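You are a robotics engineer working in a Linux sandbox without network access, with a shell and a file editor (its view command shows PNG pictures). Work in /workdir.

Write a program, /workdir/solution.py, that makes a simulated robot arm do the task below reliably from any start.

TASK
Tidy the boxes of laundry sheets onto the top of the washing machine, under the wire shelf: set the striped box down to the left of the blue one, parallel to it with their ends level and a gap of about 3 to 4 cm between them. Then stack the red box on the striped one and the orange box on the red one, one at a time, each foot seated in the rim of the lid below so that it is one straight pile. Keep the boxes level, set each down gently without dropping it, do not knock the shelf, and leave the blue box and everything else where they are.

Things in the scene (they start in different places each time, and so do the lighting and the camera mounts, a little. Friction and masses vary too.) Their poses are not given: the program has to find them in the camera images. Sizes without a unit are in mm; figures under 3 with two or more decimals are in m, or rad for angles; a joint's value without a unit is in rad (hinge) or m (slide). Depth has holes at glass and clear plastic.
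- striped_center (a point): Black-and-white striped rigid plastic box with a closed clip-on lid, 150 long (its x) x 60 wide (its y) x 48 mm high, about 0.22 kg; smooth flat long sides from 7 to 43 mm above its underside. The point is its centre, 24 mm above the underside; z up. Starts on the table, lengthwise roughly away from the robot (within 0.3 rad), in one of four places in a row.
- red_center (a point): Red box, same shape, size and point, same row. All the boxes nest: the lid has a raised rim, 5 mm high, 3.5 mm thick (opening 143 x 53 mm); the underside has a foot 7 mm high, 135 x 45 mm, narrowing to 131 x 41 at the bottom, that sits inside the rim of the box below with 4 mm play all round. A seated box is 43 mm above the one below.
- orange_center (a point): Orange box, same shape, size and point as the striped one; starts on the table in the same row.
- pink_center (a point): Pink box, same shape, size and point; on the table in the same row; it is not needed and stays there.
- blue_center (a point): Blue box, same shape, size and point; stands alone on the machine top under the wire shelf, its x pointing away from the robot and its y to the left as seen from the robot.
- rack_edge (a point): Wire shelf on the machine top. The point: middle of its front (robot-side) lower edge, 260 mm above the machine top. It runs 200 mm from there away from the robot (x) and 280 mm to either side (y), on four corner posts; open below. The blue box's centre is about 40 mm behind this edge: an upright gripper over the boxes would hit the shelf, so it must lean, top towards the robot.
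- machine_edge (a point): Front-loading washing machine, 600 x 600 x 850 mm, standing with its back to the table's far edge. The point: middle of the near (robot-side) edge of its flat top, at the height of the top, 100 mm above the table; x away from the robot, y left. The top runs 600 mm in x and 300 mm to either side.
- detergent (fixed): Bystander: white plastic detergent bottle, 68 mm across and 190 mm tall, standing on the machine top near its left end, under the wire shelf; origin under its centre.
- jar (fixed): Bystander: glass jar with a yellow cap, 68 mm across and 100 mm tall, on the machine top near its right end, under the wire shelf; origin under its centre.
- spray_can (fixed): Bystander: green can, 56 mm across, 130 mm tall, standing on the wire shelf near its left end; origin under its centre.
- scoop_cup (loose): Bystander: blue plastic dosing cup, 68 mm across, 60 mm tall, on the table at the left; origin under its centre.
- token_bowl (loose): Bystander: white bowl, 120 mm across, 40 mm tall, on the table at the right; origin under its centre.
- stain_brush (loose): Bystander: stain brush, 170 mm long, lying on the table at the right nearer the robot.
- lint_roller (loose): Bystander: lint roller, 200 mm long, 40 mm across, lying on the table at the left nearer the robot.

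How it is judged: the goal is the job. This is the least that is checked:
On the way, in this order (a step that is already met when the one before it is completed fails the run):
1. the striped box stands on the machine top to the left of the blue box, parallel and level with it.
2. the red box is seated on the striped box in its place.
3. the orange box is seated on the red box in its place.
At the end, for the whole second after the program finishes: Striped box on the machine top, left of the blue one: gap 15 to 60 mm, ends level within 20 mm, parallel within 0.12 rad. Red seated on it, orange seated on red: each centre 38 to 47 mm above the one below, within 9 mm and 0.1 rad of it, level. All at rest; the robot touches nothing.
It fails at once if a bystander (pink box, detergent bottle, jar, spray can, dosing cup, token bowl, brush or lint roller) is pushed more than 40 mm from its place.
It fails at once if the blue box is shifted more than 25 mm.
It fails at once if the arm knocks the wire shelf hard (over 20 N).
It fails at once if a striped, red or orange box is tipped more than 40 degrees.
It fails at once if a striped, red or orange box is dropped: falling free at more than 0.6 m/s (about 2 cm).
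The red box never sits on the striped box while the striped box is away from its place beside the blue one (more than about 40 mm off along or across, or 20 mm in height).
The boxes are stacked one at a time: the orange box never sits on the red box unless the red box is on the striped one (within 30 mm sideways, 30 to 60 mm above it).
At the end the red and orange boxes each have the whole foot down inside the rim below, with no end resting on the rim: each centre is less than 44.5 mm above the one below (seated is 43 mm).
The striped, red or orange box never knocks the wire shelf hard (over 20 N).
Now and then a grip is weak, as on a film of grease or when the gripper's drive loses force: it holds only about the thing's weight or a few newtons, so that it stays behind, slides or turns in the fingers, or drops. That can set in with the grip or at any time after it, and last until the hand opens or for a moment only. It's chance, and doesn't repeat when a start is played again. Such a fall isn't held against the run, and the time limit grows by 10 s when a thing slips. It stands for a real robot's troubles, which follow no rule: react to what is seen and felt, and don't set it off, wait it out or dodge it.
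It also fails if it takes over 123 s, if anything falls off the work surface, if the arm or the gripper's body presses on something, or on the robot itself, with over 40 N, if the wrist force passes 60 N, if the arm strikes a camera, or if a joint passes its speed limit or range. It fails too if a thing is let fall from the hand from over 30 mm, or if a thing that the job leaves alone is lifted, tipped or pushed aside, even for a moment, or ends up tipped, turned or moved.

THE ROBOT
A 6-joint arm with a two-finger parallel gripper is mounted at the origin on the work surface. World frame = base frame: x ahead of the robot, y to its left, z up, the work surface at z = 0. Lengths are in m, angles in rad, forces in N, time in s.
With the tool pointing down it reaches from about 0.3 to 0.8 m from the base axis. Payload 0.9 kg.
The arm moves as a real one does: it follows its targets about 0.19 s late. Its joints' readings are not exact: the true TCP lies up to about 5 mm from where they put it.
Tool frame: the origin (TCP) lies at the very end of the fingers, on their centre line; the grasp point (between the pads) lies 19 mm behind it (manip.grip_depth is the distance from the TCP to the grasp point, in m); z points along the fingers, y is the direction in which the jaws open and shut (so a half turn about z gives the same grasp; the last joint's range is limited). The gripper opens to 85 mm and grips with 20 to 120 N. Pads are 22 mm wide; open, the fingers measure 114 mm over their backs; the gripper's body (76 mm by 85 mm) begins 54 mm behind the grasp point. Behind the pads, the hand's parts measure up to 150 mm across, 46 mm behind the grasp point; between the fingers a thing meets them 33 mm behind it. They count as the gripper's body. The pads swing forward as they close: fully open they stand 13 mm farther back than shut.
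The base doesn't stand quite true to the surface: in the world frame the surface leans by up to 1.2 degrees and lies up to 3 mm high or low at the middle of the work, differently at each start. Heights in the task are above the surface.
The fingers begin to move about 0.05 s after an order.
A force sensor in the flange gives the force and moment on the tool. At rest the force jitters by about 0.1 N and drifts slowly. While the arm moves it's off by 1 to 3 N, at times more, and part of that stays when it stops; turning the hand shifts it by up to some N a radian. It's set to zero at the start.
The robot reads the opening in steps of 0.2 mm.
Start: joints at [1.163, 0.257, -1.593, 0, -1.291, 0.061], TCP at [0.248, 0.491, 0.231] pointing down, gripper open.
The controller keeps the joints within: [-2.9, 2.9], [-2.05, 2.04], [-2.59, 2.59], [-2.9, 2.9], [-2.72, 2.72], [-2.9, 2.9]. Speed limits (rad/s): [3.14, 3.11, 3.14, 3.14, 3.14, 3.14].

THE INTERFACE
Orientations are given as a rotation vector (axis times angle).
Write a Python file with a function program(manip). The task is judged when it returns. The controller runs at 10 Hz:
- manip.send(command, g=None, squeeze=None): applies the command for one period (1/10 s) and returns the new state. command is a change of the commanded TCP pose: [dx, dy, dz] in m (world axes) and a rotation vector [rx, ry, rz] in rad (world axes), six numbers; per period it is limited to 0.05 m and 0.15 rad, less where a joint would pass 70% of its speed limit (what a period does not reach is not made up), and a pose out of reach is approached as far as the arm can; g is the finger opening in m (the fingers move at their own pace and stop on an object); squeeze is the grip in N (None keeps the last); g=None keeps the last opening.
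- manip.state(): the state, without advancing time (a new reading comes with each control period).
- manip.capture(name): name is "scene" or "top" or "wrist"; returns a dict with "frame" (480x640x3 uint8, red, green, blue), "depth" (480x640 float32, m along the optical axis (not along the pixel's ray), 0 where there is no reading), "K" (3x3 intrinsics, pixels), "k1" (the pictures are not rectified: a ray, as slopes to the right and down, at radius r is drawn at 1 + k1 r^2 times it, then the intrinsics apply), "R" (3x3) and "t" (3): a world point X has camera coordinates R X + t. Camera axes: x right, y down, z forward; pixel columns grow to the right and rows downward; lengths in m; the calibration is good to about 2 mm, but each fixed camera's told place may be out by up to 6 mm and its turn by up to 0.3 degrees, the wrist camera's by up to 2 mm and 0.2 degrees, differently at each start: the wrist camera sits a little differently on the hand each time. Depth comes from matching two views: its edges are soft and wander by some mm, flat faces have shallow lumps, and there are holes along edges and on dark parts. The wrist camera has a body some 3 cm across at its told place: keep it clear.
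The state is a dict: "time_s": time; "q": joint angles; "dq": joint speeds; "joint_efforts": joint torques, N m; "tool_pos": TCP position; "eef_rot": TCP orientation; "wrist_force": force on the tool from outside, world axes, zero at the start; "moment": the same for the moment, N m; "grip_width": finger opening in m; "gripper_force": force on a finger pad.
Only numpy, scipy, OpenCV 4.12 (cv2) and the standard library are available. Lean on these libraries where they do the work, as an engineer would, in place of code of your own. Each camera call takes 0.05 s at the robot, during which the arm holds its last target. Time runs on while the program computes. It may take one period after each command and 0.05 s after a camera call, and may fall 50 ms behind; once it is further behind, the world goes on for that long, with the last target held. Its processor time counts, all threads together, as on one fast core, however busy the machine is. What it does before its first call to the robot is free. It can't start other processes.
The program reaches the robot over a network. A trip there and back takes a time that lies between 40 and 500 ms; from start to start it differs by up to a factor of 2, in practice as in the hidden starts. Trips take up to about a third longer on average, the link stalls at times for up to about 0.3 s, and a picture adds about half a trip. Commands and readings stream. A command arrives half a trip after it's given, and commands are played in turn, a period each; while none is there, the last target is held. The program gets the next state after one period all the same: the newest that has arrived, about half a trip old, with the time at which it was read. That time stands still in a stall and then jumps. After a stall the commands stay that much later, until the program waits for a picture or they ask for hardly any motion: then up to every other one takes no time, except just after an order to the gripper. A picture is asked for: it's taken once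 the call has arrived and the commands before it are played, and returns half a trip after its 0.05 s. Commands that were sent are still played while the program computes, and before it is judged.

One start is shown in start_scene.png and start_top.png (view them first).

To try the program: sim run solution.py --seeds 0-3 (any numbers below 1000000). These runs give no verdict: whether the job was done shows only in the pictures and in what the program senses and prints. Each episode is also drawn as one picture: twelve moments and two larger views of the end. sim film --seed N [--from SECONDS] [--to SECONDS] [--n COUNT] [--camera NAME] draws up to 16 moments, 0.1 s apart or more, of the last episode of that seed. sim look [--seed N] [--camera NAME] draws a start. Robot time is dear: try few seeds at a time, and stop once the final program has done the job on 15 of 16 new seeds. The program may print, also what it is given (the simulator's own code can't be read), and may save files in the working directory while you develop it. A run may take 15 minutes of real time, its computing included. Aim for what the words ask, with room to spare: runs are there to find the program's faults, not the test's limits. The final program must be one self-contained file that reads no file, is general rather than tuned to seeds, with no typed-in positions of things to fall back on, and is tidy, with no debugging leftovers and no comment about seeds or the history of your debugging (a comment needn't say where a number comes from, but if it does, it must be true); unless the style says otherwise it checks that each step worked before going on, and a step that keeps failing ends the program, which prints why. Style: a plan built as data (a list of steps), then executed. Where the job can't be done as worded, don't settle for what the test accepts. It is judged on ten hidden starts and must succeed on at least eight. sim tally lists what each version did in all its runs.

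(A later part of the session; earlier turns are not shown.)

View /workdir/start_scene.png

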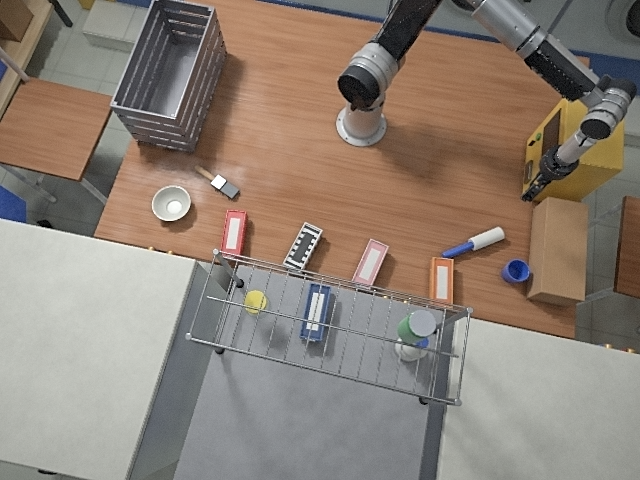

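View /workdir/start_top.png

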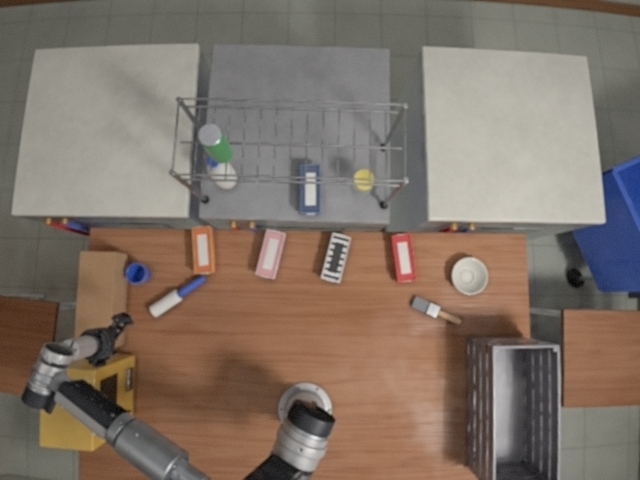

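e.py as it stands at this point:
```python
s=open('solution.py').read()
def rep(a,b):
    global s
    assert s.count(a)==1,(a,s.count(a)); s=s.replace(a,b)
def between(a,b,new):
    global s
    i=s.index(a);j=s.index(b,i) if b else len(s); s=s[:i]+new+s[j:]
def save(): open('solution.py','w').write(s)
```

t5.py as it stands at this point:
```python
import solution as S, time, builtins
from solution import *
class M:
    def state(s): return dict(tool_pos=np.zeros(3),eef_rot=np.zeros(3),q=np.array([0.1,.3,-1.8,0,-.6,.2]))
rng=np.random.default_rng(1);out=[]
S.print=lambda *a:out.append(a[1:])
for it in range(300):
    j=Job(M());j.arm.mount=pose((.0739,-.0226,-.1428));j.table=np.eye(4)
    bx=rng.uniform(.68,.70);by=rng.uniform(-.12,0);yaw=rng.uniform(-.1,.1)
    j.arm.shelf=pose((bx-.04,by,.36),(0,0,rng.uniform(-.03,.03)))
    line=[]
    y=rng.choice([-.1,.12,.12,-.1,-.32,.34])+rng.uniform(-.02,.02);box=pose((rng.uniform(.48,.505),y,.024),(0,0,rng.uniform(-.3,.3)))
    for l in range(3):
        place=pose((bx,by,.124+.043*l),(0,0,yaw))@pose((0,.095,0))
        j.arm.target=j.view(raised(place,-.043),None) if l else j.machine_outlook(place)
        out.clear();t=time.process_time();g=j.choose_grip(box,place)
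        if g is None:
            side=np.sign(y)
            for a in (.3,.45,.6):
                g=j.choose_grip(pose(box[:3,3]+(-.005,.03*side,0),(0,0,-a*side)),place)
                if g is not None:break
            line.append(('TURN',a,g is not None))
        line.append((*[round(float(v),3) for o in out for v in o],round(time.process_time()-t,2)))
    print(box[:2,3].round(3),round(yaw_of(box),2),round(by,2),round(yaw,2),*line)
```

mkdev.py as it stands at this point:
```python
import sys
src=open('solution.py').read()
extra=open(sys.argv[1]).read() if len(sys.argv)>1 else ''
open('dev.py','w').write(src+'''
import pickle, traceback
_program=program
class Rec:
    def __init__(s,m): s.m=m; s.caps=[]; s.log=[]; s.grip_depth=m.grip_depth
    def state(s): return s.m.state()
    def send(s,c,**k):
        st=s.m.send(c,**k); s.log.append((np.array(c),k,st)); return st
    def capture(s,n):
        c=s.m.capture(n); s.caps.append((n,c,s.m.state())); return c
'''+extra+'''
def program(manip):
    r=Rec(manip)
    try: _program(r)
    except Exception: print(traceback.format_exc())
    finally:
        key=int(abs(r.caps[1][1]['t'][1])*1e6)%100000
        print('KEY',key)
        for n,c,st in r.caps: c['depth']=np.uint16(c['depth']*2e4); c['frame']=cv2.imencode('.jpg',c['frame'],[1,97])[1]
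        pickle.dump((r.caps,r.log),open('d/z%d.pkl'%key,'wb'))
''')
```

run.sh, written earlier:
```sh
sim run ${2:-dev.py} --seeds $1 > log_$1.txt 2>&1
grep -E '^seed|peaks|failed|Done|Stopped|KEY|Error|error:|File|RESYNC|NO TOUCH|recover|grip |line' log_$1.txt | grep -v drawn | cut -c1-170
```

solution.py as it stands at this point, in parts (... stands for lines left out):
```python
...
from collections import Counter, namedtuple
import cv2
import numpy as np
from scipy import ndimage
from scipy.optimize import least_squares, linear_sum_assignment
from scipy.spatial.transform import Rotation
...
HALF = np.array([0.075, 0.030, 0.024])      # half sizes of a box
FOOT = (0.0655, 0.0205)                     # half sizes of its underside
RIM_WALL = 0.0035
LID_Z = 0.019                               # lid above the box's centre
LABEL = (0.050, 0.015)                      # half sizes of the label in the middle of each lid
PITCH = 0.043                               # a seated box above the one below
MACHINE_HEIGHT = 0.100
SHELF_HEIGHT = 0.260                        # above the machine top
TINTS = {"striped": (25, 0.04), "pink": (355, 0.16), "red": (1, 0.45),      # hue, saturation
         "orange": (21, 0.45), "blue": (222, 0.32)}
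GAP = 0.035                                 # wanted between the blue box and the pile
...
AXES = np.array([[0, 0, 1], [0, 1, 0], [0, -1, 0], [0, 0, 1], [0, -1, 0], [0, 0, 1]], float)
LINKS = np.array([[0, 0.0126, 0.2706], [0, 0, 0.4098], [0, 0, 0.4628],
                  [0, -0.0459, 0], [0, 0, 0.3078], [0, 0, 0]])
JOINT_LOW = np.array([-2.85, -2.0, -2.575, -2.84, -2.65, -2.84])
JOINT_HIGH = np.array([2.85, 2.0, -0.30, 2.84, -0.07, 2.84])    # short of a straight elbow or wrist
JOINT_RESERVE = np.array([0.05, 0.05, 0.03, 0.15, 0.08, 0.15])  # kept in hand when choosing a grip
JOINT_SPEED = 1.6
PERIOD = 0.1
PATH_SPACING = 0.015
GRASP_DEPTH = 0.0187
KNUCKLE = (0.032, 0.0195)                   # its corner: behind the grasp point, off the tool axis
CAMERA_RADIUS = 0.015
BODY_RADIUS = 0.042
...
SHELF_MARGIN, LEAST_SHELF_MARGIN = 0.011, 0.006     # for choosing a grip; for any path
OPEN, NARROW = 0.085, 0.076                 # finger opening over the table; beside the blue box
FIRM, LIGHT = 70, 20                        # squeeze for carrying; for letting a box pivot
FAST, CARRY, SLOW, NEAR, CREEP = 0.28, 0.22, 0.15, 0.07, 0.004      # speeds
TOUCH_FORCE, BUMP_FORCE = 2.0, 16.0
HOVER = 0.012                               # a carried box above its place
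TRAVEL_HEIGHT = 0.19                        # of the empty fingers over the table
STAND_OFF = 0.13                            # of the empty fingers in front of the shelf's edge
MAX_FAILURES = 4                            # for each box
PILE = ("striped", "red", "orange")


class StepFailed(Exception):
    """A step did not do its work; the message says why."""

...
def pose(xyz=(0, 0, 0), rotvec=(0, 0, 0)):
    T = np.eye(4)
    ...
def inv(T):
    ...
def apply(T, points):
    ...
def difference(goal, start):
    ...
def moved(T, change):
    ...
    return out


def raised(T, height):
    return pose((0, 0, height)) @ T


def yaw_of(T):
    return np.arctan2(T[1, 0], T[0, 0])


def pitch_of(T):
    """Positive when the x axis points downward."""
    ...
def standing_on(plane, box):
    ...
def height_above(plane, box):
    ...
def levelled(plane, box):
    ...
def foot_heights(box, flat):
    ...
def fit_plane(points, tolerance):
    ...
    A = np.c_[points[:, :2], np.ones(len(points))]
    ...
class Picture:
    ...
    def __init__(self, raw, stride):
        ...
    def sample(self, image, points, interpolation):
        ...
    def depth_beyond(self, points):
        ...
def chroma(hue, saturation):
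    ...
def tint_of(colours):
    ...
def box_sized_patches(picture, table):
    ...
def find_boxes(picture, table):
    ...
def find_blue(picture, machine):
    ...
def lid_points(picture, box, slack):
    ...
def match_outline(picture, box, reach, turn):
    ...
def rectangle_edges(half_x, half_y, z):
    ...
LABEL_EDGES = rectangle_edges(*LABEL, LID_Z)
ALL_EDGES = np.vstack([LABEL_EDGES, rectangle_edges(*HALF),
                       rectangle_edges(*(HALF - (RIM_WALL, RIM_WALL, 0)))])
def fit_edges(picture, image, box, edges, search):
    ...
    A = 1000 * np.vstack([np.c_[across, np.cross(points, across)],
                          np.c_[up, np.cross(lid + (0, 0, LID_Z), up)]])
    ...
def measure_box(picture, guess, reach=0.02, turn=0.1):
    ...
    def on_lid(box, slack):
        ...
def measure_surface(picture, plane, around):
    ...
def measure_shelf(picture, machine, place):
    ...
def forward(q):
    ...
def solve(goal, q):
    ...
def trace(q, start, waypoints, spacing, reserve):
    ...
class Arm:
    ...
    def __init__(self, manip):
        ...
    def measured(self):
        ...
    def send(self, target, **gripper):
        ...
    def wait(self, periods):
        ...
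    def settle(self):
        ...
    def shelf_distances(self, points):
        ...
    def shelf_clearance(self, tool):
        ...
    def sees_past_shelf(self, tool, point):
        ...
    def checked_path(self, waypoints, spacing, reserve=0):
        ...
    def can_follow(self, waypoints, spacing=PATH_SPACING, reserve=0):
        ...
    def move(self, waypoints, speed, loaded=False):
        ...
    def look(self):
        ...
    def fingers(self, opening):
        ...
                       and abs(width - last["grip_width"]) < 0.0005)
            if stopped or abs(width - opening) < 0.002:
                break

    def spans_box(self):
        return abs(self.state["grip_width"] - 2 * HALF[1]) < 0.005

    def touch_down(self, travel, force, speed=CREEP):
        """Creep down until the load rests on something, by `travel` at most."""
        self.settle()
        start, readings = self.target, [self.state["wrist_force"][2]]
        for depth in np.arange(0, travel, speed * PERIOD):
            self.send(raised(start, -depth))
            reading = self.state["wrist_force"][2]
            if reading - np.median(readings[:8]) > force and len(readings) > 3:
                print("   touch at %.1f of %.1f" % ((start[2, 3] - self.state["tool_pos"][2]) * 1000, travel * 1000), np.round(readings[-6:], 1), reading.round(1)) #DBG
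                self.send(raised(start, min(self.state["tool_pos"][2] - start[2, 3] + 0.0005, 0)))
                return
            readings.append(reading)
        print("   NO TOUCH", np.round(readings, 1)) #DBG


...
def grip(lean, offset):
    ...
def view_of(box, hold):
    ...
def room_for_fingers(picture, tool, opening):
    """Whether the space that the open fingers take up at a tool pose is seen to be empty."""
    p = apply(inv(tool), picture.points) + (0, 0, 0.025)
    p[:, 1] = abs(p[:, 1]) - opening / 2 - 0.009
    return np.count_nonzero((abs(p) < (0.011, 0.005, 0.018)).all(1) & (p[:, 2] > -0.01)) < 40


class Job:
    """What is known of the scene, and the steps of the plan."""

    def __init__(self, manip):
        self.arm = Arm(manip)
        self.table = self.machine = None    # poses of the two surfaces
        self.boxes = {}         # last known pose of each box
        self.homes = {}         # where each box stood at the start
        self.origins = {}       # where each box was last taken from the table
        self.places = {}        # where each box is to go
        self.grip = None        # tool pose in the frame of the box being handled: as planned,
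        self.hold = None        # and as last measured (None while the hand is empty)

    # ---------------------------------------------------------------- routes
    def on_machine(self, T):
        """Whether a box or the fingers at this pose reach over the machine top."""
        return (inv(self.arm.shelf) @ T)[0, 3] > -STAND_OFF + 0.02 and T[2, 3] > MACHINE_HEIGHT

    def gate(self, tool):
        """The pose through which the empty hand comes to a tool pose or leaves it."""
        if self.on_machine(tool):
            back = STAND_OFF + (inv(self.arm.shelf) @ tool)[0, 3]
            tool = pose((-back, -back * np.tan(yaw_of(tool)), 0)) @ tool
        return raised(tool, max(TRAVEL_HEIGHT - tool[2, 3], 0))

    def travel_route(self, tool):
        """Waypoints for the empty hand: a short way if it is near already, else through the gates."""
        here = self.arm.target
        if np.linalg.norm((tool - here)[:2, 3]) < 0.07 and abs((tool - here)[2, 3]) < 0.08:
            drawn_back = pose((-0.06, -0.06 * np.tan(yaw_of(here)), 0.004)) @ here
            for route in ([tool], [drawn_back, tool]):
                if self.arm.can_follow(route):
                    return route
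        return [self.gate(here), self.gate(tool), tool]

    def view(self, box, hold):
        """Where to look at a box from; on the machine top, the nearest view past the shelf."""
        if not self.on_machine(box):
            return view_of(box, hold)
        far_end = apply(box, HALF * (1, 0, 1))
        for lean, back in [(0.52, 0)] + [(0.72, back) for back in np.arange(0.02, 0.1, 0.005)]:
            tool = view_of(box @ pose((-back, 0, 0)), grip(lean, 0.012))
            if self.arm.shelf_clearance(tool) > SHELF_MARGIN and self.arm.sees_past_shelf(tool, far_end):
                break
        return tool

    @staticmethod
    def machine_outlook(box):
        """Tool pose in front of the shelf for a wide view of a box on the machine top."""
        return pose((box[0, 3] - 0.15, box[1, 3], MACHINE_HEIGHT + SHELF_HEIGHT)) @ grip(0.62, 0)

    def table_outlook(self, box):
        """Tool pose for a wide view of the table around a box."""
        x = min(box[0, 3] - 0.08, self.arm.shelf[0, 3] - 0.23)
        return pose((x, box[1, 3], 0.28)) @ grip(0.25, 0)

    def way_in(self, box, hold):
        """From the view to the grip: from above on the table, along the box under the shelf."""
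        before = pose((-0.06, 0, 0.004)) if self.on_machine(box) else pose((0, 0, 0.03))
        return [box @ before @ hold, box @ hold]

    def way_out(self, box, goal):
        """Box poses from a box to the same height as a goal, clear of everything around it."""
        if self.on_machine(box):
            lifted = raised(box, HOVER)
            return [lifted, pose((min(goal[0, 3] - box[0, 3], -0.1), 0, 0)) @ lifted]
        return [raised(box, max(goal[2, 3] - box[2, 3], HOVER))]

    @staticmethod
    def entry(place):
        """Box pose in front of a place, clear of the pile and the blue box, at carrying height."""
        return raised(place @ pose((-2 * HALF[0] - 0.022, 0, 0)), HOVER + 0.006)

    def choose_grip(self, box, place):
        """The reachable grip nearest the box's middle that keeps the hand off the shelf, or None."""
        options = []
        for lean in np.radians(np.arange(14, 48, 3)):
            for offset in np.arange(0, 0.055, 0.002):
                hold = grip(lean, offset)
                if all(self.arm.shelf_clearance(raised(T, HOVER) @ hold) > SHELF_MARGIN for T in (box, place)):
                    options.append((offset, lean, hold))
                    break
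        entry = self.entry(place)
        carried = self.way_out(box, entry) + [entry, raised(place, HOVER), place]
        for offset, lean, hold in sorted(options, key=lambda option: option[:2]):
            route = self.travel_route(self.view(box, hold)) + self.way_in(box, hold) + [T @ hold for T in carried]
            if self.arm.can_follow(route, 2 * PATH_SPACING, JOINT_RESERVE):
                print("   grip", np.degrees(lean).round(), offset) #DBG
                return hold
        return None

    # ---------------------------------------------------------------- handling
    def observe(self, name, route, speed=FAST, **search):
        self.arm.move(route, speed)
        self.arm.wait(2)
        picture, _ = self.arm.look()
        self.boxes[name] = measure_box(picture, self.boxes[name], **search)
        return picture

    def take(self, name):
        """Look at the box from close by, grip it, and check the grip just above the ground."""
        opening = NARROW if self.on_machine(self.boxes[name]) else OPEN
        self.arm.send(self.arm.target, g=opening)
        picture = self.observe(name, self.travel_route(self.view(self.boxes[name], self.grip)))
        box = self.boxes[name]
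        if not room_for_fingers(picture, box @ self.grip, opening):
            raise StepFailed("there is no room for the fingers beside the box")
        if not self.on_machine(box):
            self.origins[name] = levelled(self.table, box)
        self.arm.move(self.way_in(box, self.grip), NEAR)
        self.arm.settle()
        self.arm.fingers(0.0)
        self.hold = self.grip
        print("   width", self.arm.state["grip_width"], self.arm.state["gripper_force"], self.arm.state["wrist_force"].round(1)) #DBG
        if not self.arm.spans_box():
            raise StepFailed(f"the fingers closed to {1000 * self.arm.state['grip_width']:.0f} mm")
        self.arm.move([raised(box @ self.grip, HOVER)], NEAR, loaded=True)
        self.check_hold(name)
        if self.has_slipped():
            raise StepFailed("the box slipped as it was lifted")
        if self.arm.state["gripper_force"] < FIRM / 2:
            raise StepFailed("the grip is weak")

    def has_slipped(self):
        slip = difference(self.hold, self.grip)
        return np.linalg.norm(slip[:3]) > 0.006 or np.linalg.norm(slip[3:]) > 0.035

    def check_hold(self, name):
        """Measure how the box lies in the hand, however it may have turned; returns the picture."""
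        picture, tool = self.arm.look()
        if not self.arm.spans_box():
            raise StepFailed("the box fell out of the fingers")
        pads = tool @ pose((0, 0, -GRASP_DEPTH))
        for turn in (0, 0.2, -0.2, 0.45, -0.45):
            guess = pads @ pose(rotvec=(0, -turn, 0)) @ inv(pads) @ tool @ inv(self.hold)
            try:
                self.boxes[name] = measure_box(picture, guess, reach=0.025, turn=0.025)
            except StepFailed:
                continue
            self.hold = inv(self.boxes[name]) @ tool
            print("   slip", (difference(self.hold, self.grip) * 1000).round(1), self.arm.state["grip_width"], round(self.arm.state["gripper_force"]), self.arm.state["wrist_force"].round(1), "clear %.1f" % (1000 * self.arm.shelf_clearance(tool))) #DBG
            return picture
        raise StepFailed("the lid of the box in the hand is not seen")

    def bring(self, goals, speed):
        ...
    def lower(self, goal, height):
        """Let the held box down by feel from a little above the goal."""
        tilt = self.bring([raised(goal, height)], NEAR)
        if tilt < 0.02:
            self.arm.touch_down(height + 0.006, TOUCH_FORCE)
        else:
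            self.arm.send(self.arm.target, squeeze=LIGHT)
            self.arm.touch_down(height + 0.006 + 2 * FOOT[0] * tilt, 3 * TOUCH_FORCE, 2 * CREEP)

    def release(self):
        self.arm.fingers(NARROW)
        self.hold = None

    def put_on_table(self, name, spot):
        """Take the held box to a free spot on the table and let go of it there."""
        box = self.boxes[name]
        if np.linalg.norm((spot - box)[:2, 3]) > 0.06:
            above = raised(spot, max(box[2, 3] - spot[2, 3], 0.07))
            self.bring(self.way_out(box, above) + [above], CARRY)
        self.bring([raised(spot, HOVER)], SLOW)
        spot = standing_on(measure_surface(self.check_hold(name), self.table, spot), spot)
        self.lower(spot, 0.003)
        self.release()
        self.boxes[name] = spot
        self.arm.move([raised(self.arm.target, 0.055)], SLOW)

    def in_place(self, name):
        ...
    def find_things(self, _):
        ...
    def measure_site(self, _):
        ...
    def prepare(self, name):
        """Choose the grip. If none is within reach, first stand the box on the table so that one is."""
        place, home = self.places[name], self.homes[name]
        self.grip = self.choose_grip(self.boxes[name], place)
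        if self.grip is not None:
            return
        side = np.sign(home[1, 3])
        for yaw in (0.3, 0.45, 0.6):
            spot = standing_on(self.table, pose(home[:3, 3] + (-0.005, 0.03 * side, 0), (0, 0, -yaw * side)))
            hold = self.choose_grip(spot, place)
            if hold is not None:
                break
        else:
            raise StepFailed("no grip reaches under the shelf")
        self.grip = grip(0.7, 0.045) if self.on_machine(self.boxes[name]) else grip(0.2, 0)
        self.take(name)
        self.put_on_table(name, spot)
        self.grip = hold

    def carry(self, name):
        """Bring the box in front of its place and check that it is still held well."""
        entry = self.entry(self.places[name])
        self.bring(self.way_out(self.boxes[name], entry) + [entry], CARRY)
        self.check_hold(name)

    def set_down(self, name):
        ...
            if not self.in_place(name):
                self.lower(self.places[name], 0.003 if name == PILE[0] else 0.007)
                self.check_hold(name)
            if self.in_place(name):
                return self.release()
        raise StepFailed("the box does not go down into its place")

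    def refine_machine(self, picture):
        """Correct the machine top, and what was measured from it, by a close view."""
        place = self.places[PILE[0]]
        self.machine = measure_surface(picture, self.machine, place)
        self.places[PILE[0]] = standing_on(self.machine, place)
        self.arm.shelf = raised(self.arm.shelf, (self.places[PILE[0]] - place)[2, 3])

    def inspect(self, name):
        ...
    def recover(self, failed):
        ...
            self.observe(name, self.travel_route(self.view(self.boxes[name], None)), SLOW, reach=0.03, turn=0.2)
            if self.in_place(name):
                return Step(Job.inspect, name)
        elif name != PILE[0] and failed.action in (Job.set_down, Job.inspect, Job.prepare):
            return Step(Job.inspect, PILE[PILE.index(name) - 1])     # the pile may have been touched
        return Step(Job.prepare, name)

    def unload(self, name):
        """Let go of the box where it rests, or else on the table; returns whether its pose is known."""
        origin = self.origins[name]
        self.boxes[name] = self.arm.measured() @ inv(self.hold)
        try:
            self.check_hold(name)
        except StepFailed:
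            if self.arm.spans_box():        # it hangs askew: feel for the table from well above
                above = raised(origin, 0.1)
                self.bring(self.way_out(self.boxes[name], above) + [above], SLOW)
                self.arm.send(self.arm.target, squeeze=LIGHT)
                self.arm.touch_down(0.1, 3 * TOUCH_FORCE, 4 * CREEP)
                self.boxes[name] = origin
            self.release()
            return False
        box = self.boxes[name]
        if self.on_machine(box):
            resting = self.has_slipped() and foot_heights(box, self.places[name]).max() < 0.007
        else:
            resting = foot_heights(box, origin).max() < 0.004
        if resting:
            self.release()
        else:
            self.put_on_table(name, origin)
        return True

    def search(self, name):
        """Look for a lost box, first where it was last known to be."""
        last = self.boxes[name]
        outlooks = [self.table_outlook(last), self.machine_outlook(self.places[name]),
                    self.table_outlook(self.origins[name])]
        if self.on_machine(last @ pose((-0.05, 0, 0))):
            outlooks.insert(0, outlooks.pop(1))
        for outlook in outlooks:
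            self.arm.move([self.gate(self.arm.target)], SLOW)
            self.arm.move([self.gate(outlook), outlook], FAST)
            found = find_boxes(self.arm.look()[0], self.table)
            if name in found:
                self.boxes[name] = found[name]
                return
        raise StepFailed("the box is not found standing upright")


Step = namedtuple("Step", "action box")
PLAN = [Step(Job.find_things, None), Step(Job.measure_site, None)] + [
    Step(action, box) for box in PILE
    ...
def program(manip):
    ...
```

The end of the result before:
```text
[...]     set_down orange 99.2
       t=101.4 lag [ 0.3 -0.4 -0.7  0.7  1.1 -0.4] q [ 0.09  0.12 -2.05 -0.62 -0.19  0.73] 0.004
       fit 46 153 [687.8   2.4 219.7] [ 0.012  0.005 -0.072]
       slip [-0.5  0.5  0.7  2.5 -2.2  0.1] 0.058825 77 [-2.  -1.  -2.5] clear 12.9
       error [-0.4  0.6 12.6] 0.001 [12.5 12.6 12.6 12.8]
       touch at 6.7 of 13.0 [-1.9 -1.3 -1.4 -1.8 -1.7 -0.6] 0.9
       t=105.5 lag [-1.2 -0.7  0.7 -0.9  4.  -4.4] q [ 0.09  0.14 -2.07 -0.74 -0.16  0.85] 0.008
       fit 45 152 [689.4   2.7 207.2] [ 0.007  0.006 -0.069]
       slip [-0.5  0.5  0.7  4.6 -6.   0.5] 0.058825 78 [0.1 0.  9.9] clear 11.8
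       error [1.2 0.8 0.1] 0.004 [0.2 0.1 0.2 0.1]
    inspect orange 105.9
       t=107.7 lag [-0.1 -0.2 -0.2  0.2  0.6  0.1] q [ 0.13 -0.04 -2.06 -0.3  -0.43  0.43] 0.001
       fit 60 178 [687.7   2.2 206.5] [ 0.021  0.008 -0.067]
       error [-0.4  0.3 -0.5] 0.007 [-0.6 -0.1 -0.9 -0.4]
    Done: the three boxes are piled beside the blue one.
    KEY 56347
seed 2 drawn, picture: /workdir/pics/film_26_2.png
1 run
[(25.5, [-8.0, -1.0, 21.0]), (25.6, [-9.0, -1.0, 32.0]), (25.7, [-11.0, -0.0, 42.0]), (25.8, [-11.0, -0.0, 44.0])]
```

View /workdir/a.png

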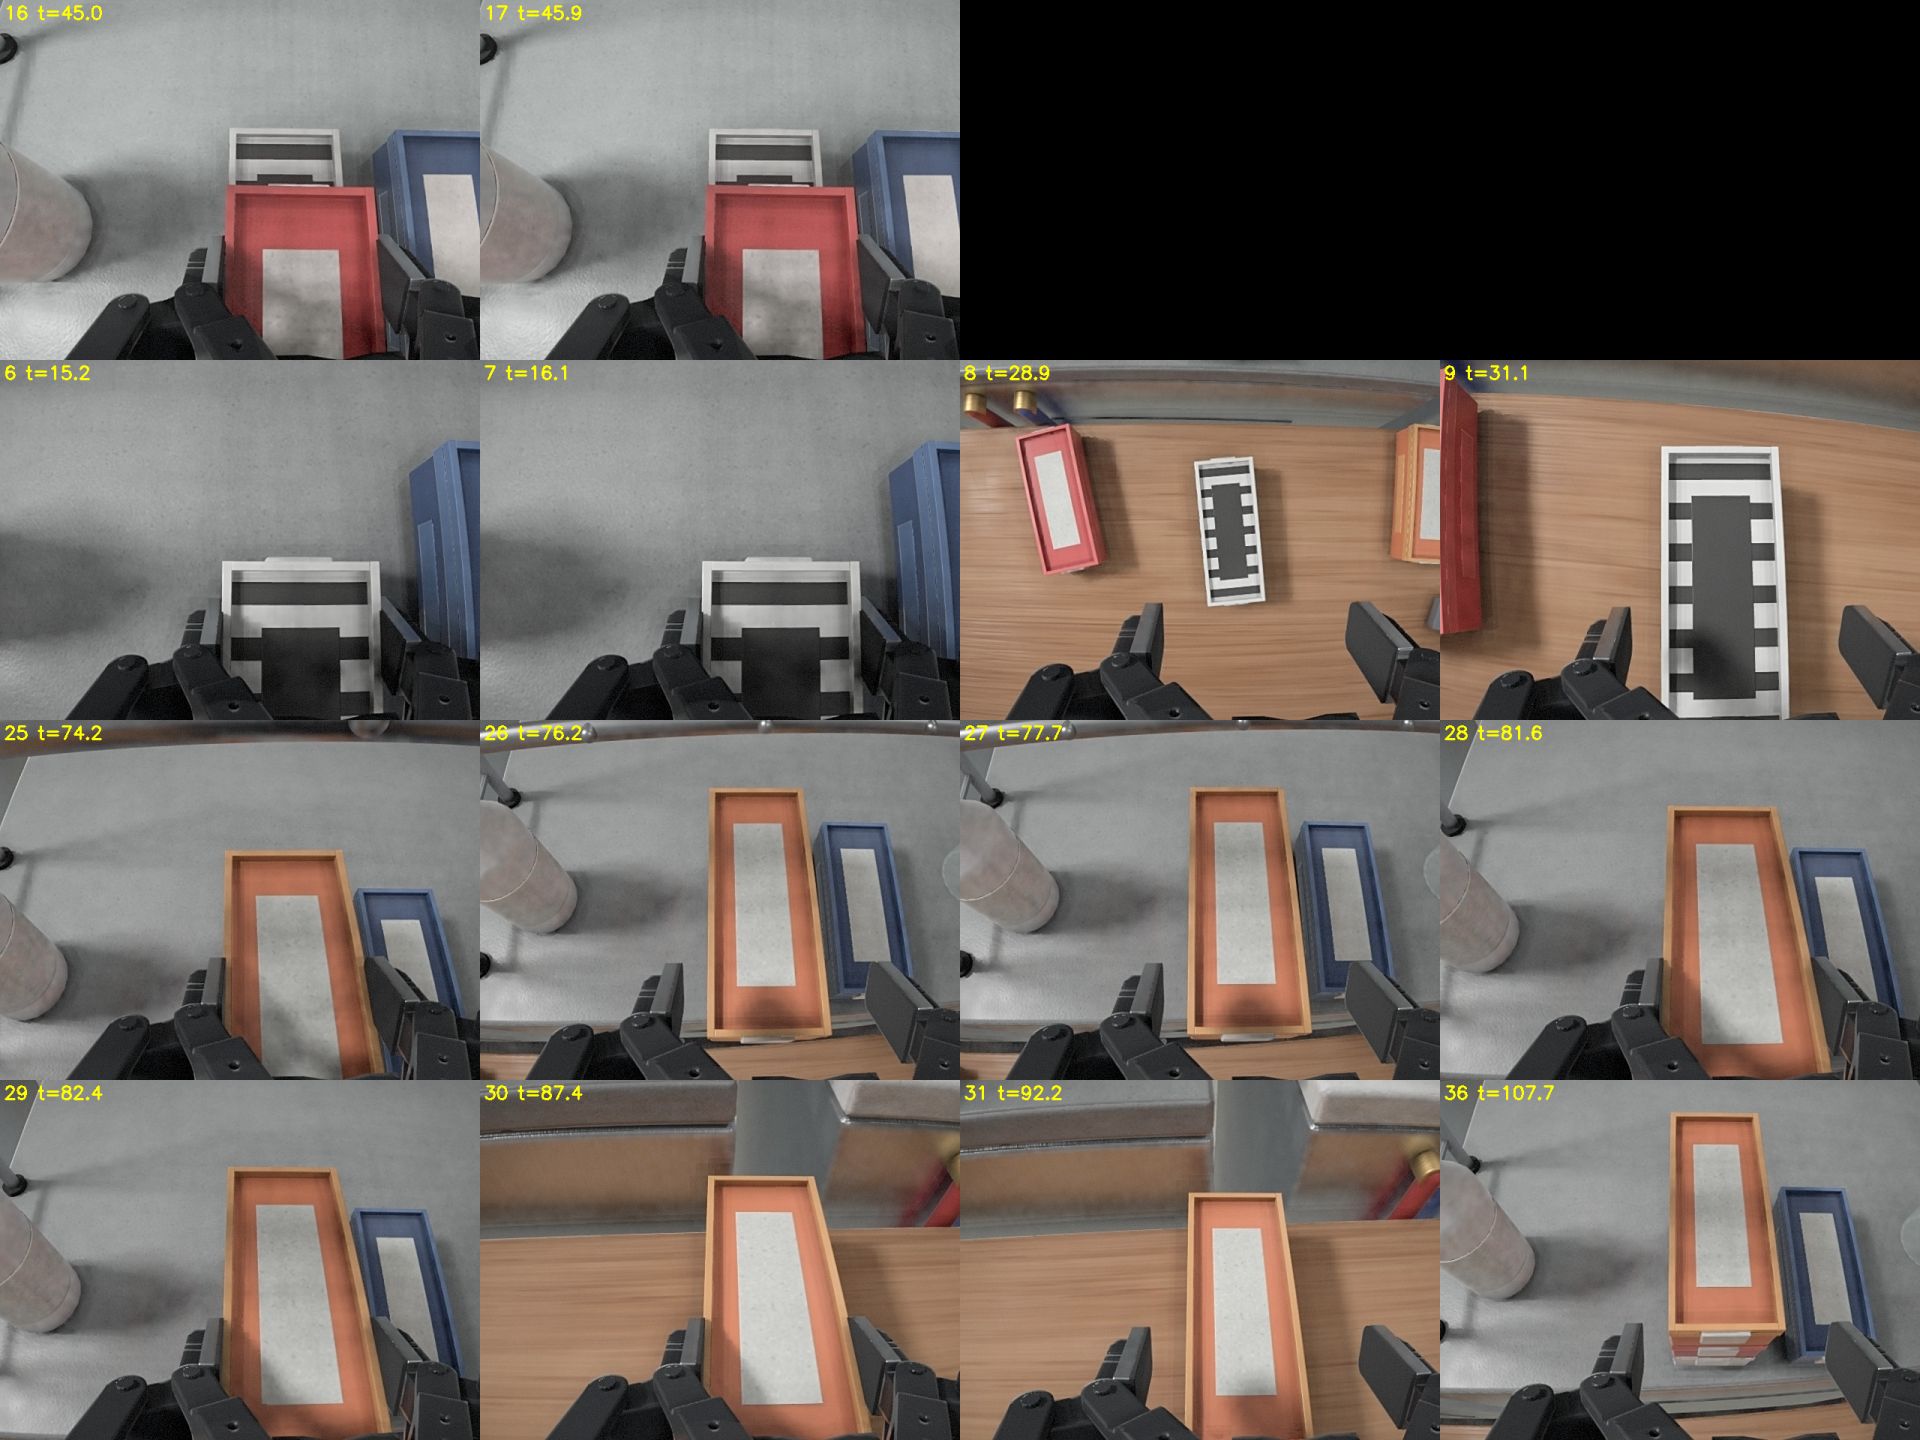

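```bash
cd /workdir; python3 - <<'E'
import e
from e import rep,between,save
between('    def gate(','    def view(','''    def way_off(self, tool):
        """Waypoints by which the empty hand leaves a pose: back from under the shelf, and up."""
        route = []
        if self.on_machine(tool):
            distance = STAND_OFF + (inv(self.arm.shelf) @ tool)[0, 3]
            route.append(drawn_back(tool, min(distance, DRAW_BACK)))
            tool = drawn_back(tool, distance)
        return route + [raised(tool, max(TRAVEL_HEIGHT - tool[2, 3], 0))]

    def travel_route(self, tool):
        """Waypoints for the empty hand: a short way if it is near already, else at travel height."""
        here = self.arm.target
        if np.linalg.norm((tool - here)[:2, 3]) < 0.07 and abs((tool - here)[2, 3]) < 0.08:
            for route in ([tool], [drawn_back(here, DRAW_BACK), tool]):
                if self.arm.can_follow(route):
                    return route
        return self.way_off(here) + self.way_off(tool)[::-1] + [tool]

''')
rep('''def yaw_of(''','''def drawn_back(T, distance):
    """T moved horizontally against its heading."""
    return pose(-distance * np.array([np.cos(yaw_of(T)), np.sin(yaw_of(T)), 0])) @ T


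def apart(A, B):
    """Horizontal distance between two poses."""
    return np.linalg.norm((A - B)[:2, 3])


def yaw_of(''')
rep("np.linalg.norm((tool - here)[:2, 3]) < 0.07","apart(tool, here) < 0.07")
rep('''MAX_FAILURES =''','''DRAW_BACK = 0.065                           # takes the wrist camera out from under the shelf
MAX_FAILURES =''')
between('    def way_in(','    # ---------------------------------------------------------------- handling','''    def way_in(self, box, hold):
        """From the view to the grip: from above on the table, along the box under the shelf."""
        tool = box @ hold
        return [drawn_back(tool, DRAW_BACK) if self.on_machine(box) else raised(tool, 0.03), tool]

    def way_across(self, box, goal):
        """Poses that take a lifted box to a goal over the table: up, off the machine top, across."""
        route = [raised(box, max(goal[2, 3] - box[2, 3], 0))]
        if self.on_machine(box):
            route.append(pose((goal[0, 3] - box[0, 3], 0, 0)) @ route[0])
        return route + [goal]

    def carry_route(self, box, place):
        """Poses that take a lifted box in front of its place; none if it is over it already."""
        if apart(box, place) < 0.06:
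            return []
        return self.way_across(box, raised(drawn_back(place, 2 * HALF[0] + 0.022), HOVER + 0.006))

    def choose_grip(self, box, place=None):
        """The grip nearest the box's middle with which the arm can lift it and, if a place is
        given, set it down there, keeping the hand off the shelf; None if there is none."""
        hovering = [raised(T, HOVER) for T in (box, place) if T is not None]
        carried = hovering[:1]
        if place is not None:
            carried += self.carry_route(hovering[0], place) + [hovering[1], place]
        options = []
        for lean in np.radians(np.arange(14, 48, 3)):
            for offset in np.arange(0, 0.055, 0.002):
                hold = grip(lean, offset)
                if all(self.arm.shelf_clearance(T @ hold) > SHELF_MARGIN for T in hovering):
                    options.append((offset, lean, hold))
                    break
        for offset, lean, hold in sorted(options, key=lambda option: option[:2]):
            route = self.travel_route(self.view(box, hold)) + self.way_in(box, hold)
            if self.arm.can_follow(route + [T @ hold for T in carried], 2 * PATH_SPACING, JOINT_RESERVE):
                print("   grip", np.degrees(lean).round(), offset) #DBG
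                return hold
        return None

''')
rep('''        self.grip = grip(0.7, 0.045) if self.on_machine(self.boxes[name]) else grip(0.2, 0)
''','''        self.grip = self.choose_grip(self.boxes[name])
        if self.grip is None:
            raise StepFailed("the box lies out of reach")
''')
rep('''        if not self.on_machine(box):
            self.origins[name] = levelled(self.table, box)
''','''        self.support = levelled(self.table, box)
        if not self.on_machine(box):
            self.origins[name] = self.support
''')
rep('''        self.grip = None  ''','''        self.support = None     # where the box being handled stood before it was lifted
        self.grip = None  ''')
rep('''        if self.has_slipped():
            raise StepFailed("the box slipped as it was lifted")
        if self.arm.state["gripper_force"] < FIRM / 2:
            raise StepFailed("the grip is weak")

    def has_slipped(self):
        slip = difference(self.hold, self.grip)
        return np.linalg.norm(slip[:3]) > 0.006 or np.linalg.norm(slip[3:]) > 0.035
''','''        if not self.holds_like(self.grip):
            raise StepFailed("the grip is weak or the box slipped as it was lifted")

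    def holds_like(self, hold):
        """Whether the grip is firm and the box was last seen lying in the hand as in `hold`."""
        slip = difference(self.hold, hold)
        return (np.linalg.norm(slip[:3]) < 0.006 and np.linalg.norm(slip[3:]) < 0.035
                and self.arm.state["gripper_force"] > FIRM / 2)
''')
rep("reach=0.025, turn=0.025)","reach=0.04, turn=0.025)")
between('''        else:
            self.arm.send(self.arm.target, squeeze=LIGHT)
            self.arm.touch_down(height''','    def release(','''        else:
            self.press_flat(height + 0.006 + 2 * FOOT[0] * tilt)

    def press_flat(self, travel):
        """Lower a box that may be askew, gripped so lightly that it pivots until it stands flat."""
        self.arm.send(self.arm.target, squeeze=LIGHT)
        self.arm.touch_down(travel, 2.5 * TOUCH_FORCE)

''')
rep("def touch_down(self, travel, force, speed=CREEP):","def touch_down(self, travel, force):")
rep("np.arange(0, travel, speed * PERIOD)","np.arange(0, travel, CREEP * PERIOD)")
between('''        if np.linalg.norm((spot - box)[:2, 3]) > 0.06:''','''        self.bring([raised(spot, HOVER)], SLOW)''','''        if apart(spot, box) > 0.06:
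            self.bring(self.way_across(box, raised(spot, max(box[2, 3] - spot[2, 3], 0.07))), CARRY)
''')
between('''        entry = self.entry(self.places[name])''','    def refine_machine','''        route = self.carry_route(self.boxes[name], self.places[name])
        if route:
            self.bring(route, CARRY)
            self.check_hold(name)

    def set_down(self, name):
        """Bring the box over its place, lower it by feel, and let go once it is seen to be down."""
        hold = self.hold
        self.bring([raised(self.places[name], HOVER)], SLOW)
        picture = self.check_hold(name)
        if name == PILE[0]:
            self.refine_machine(picture)
        for _ in range(2):
            if self.in_place(name):
                break
            if not self.holds_like(hold):
                raise StepFailed("the grip is weak or the box slipped over its place")
            self.lower(self.places[name], 0.003 if name == PILE[0] else 0.008)
            self.check_hold(name)
        if not self.in_place(name):
            self.bring([raised(self.places[name], HOVER)], NEAR)
            raise StepFailed("the box does not go down into its place")
        self.release()

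''')
between('    def unload(','    def search(','''    def unload(self, name):
        """Let go of the box; returns whether it is known where it then stands.

        A badly held box is let down where it is if there is support under it. Otherwise it goes
        back to where it was taken from the table."""
        self.boxes[name] = self.arm.measured() @ inv(self.hold)
        try:
            self.check_hold(name)
            seen = True
        except StepFailed:
            seen = False
        if not self.arm.spans_box():
            self.release()
            return False
        box = self.boxes[name]
        supports = [T for T in (self.places[name], self.support)
                    if apart(T, box) < 0.06 and height_above(T, box) + HALF[2] < 2 * HOVER]
        if supports and not (seen and self.holds_like(self.grip)):
            height = foot_heights(box, supports[0]).max()
            if height > 0.004:
                self.press_flat(height + 0.003)
            self.release()
        elif seen:
            self.put_on_table(name, self.origins[name])
        else:
            raise StepFailed("it cannot be seen how the box hangs in the fingers")
        return seen

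''')
rep('''            self.arm.move([self.gate(self.arm.target)], SLOW)
            self.arm.move([self.gate(outlook), outlook], FAST)
''','''            self.arm.move(self.way_off(self.arm.target), SLOW)
            self.arm.move([self.way_off(outlook)[-1], outlook], FAST)
''')
rep("if self.on_machine(last @ pose((-0.05, 0, 0))):","if self.on_machine(drawn_back(last, 0.05)):")
save()
E
python3 t5.py > o.txt; grep -c TURN o.txt; grep False o.txt
mk(){ sed "s/__INJ__/$1/" inj.txt > i.txt; python3 mkdev.py i.txt; cp dev.py $2; }
mk "[('set_down','red',11,.062),('set_down','orange',16,.062)]" devA.py
mk "[('set_down','striped',10,.062),('set_down','red',13,.062)]" devC.py
bash run.sh 13 devA.py; bash run.sh 2 devC.py
```

```text
113
seed 13: ran (124.69 s, 1.65 s of it while the program computed)
  peaks (forces smoothed over 0.04 s; joint_speed as a share of its limit): {'wrist_N': 14.95, 'joint_speed': 0.5}
       grip 26.0 0.0
       grip 32.0 0.0
    take (red) failed: the grip is weak or the box slipped as it was lifted
    recover red 29.0
       grip 32.0 0.0
    INJECT failed-grip 39.0833
    set_down (red) failed: the lid of the box in the hand is not seen
    recover red 40.4
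       grip 32.0 0.012
    take (red) failed: the grip is weak or the box slipped as it was lifted
    recover red 56.1
       grip 32.0 0.012
       grip 47.0 0.024
    INJECT failed-grip 88.7583
    inspect (orange) failed: what is seen does not match a box's lid
    recover orange 91.7
    recovery from inspect (orange) failed: the box is not found standing upright
    recover orange 99.2
    recovery from inspect (orange) failed: the box is not found standing upright
    recover orange 107.1
    recovery from inspect (orange) failed: the box is not found standing upright
    recover orange 115.1
    recovery from inspect (orange) failed: the box is not found standing upright
    Stopped: this keeps failing.
    KEY 47058
seed 2: ran (87.38 s, 1.57 s of it while the program computed)
  peaks (forces smoothed over 0.04 s; joint_speed as a share of its limit): {'wrist_N': 15.24, 'joint_speed': 0.51}
       grip 26.0 0.0
    INJECT failed-grip 14.15
    set_down (striped) failed: the lid of the box in the hand is not seen
    recover striped 15.4
       grip 26.0 0.0
       grip 23.0 0.026000000000000002
    INJECT failed-grip 46.6167
    set_down (red) failed: the grip is weak or the box slipped over its place
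    recover red 47.6
       grip 29.0 0.008
       grip 47.0 0.03
    Done: the three boxes are piled beside the blue one.
    KEY 56347
```

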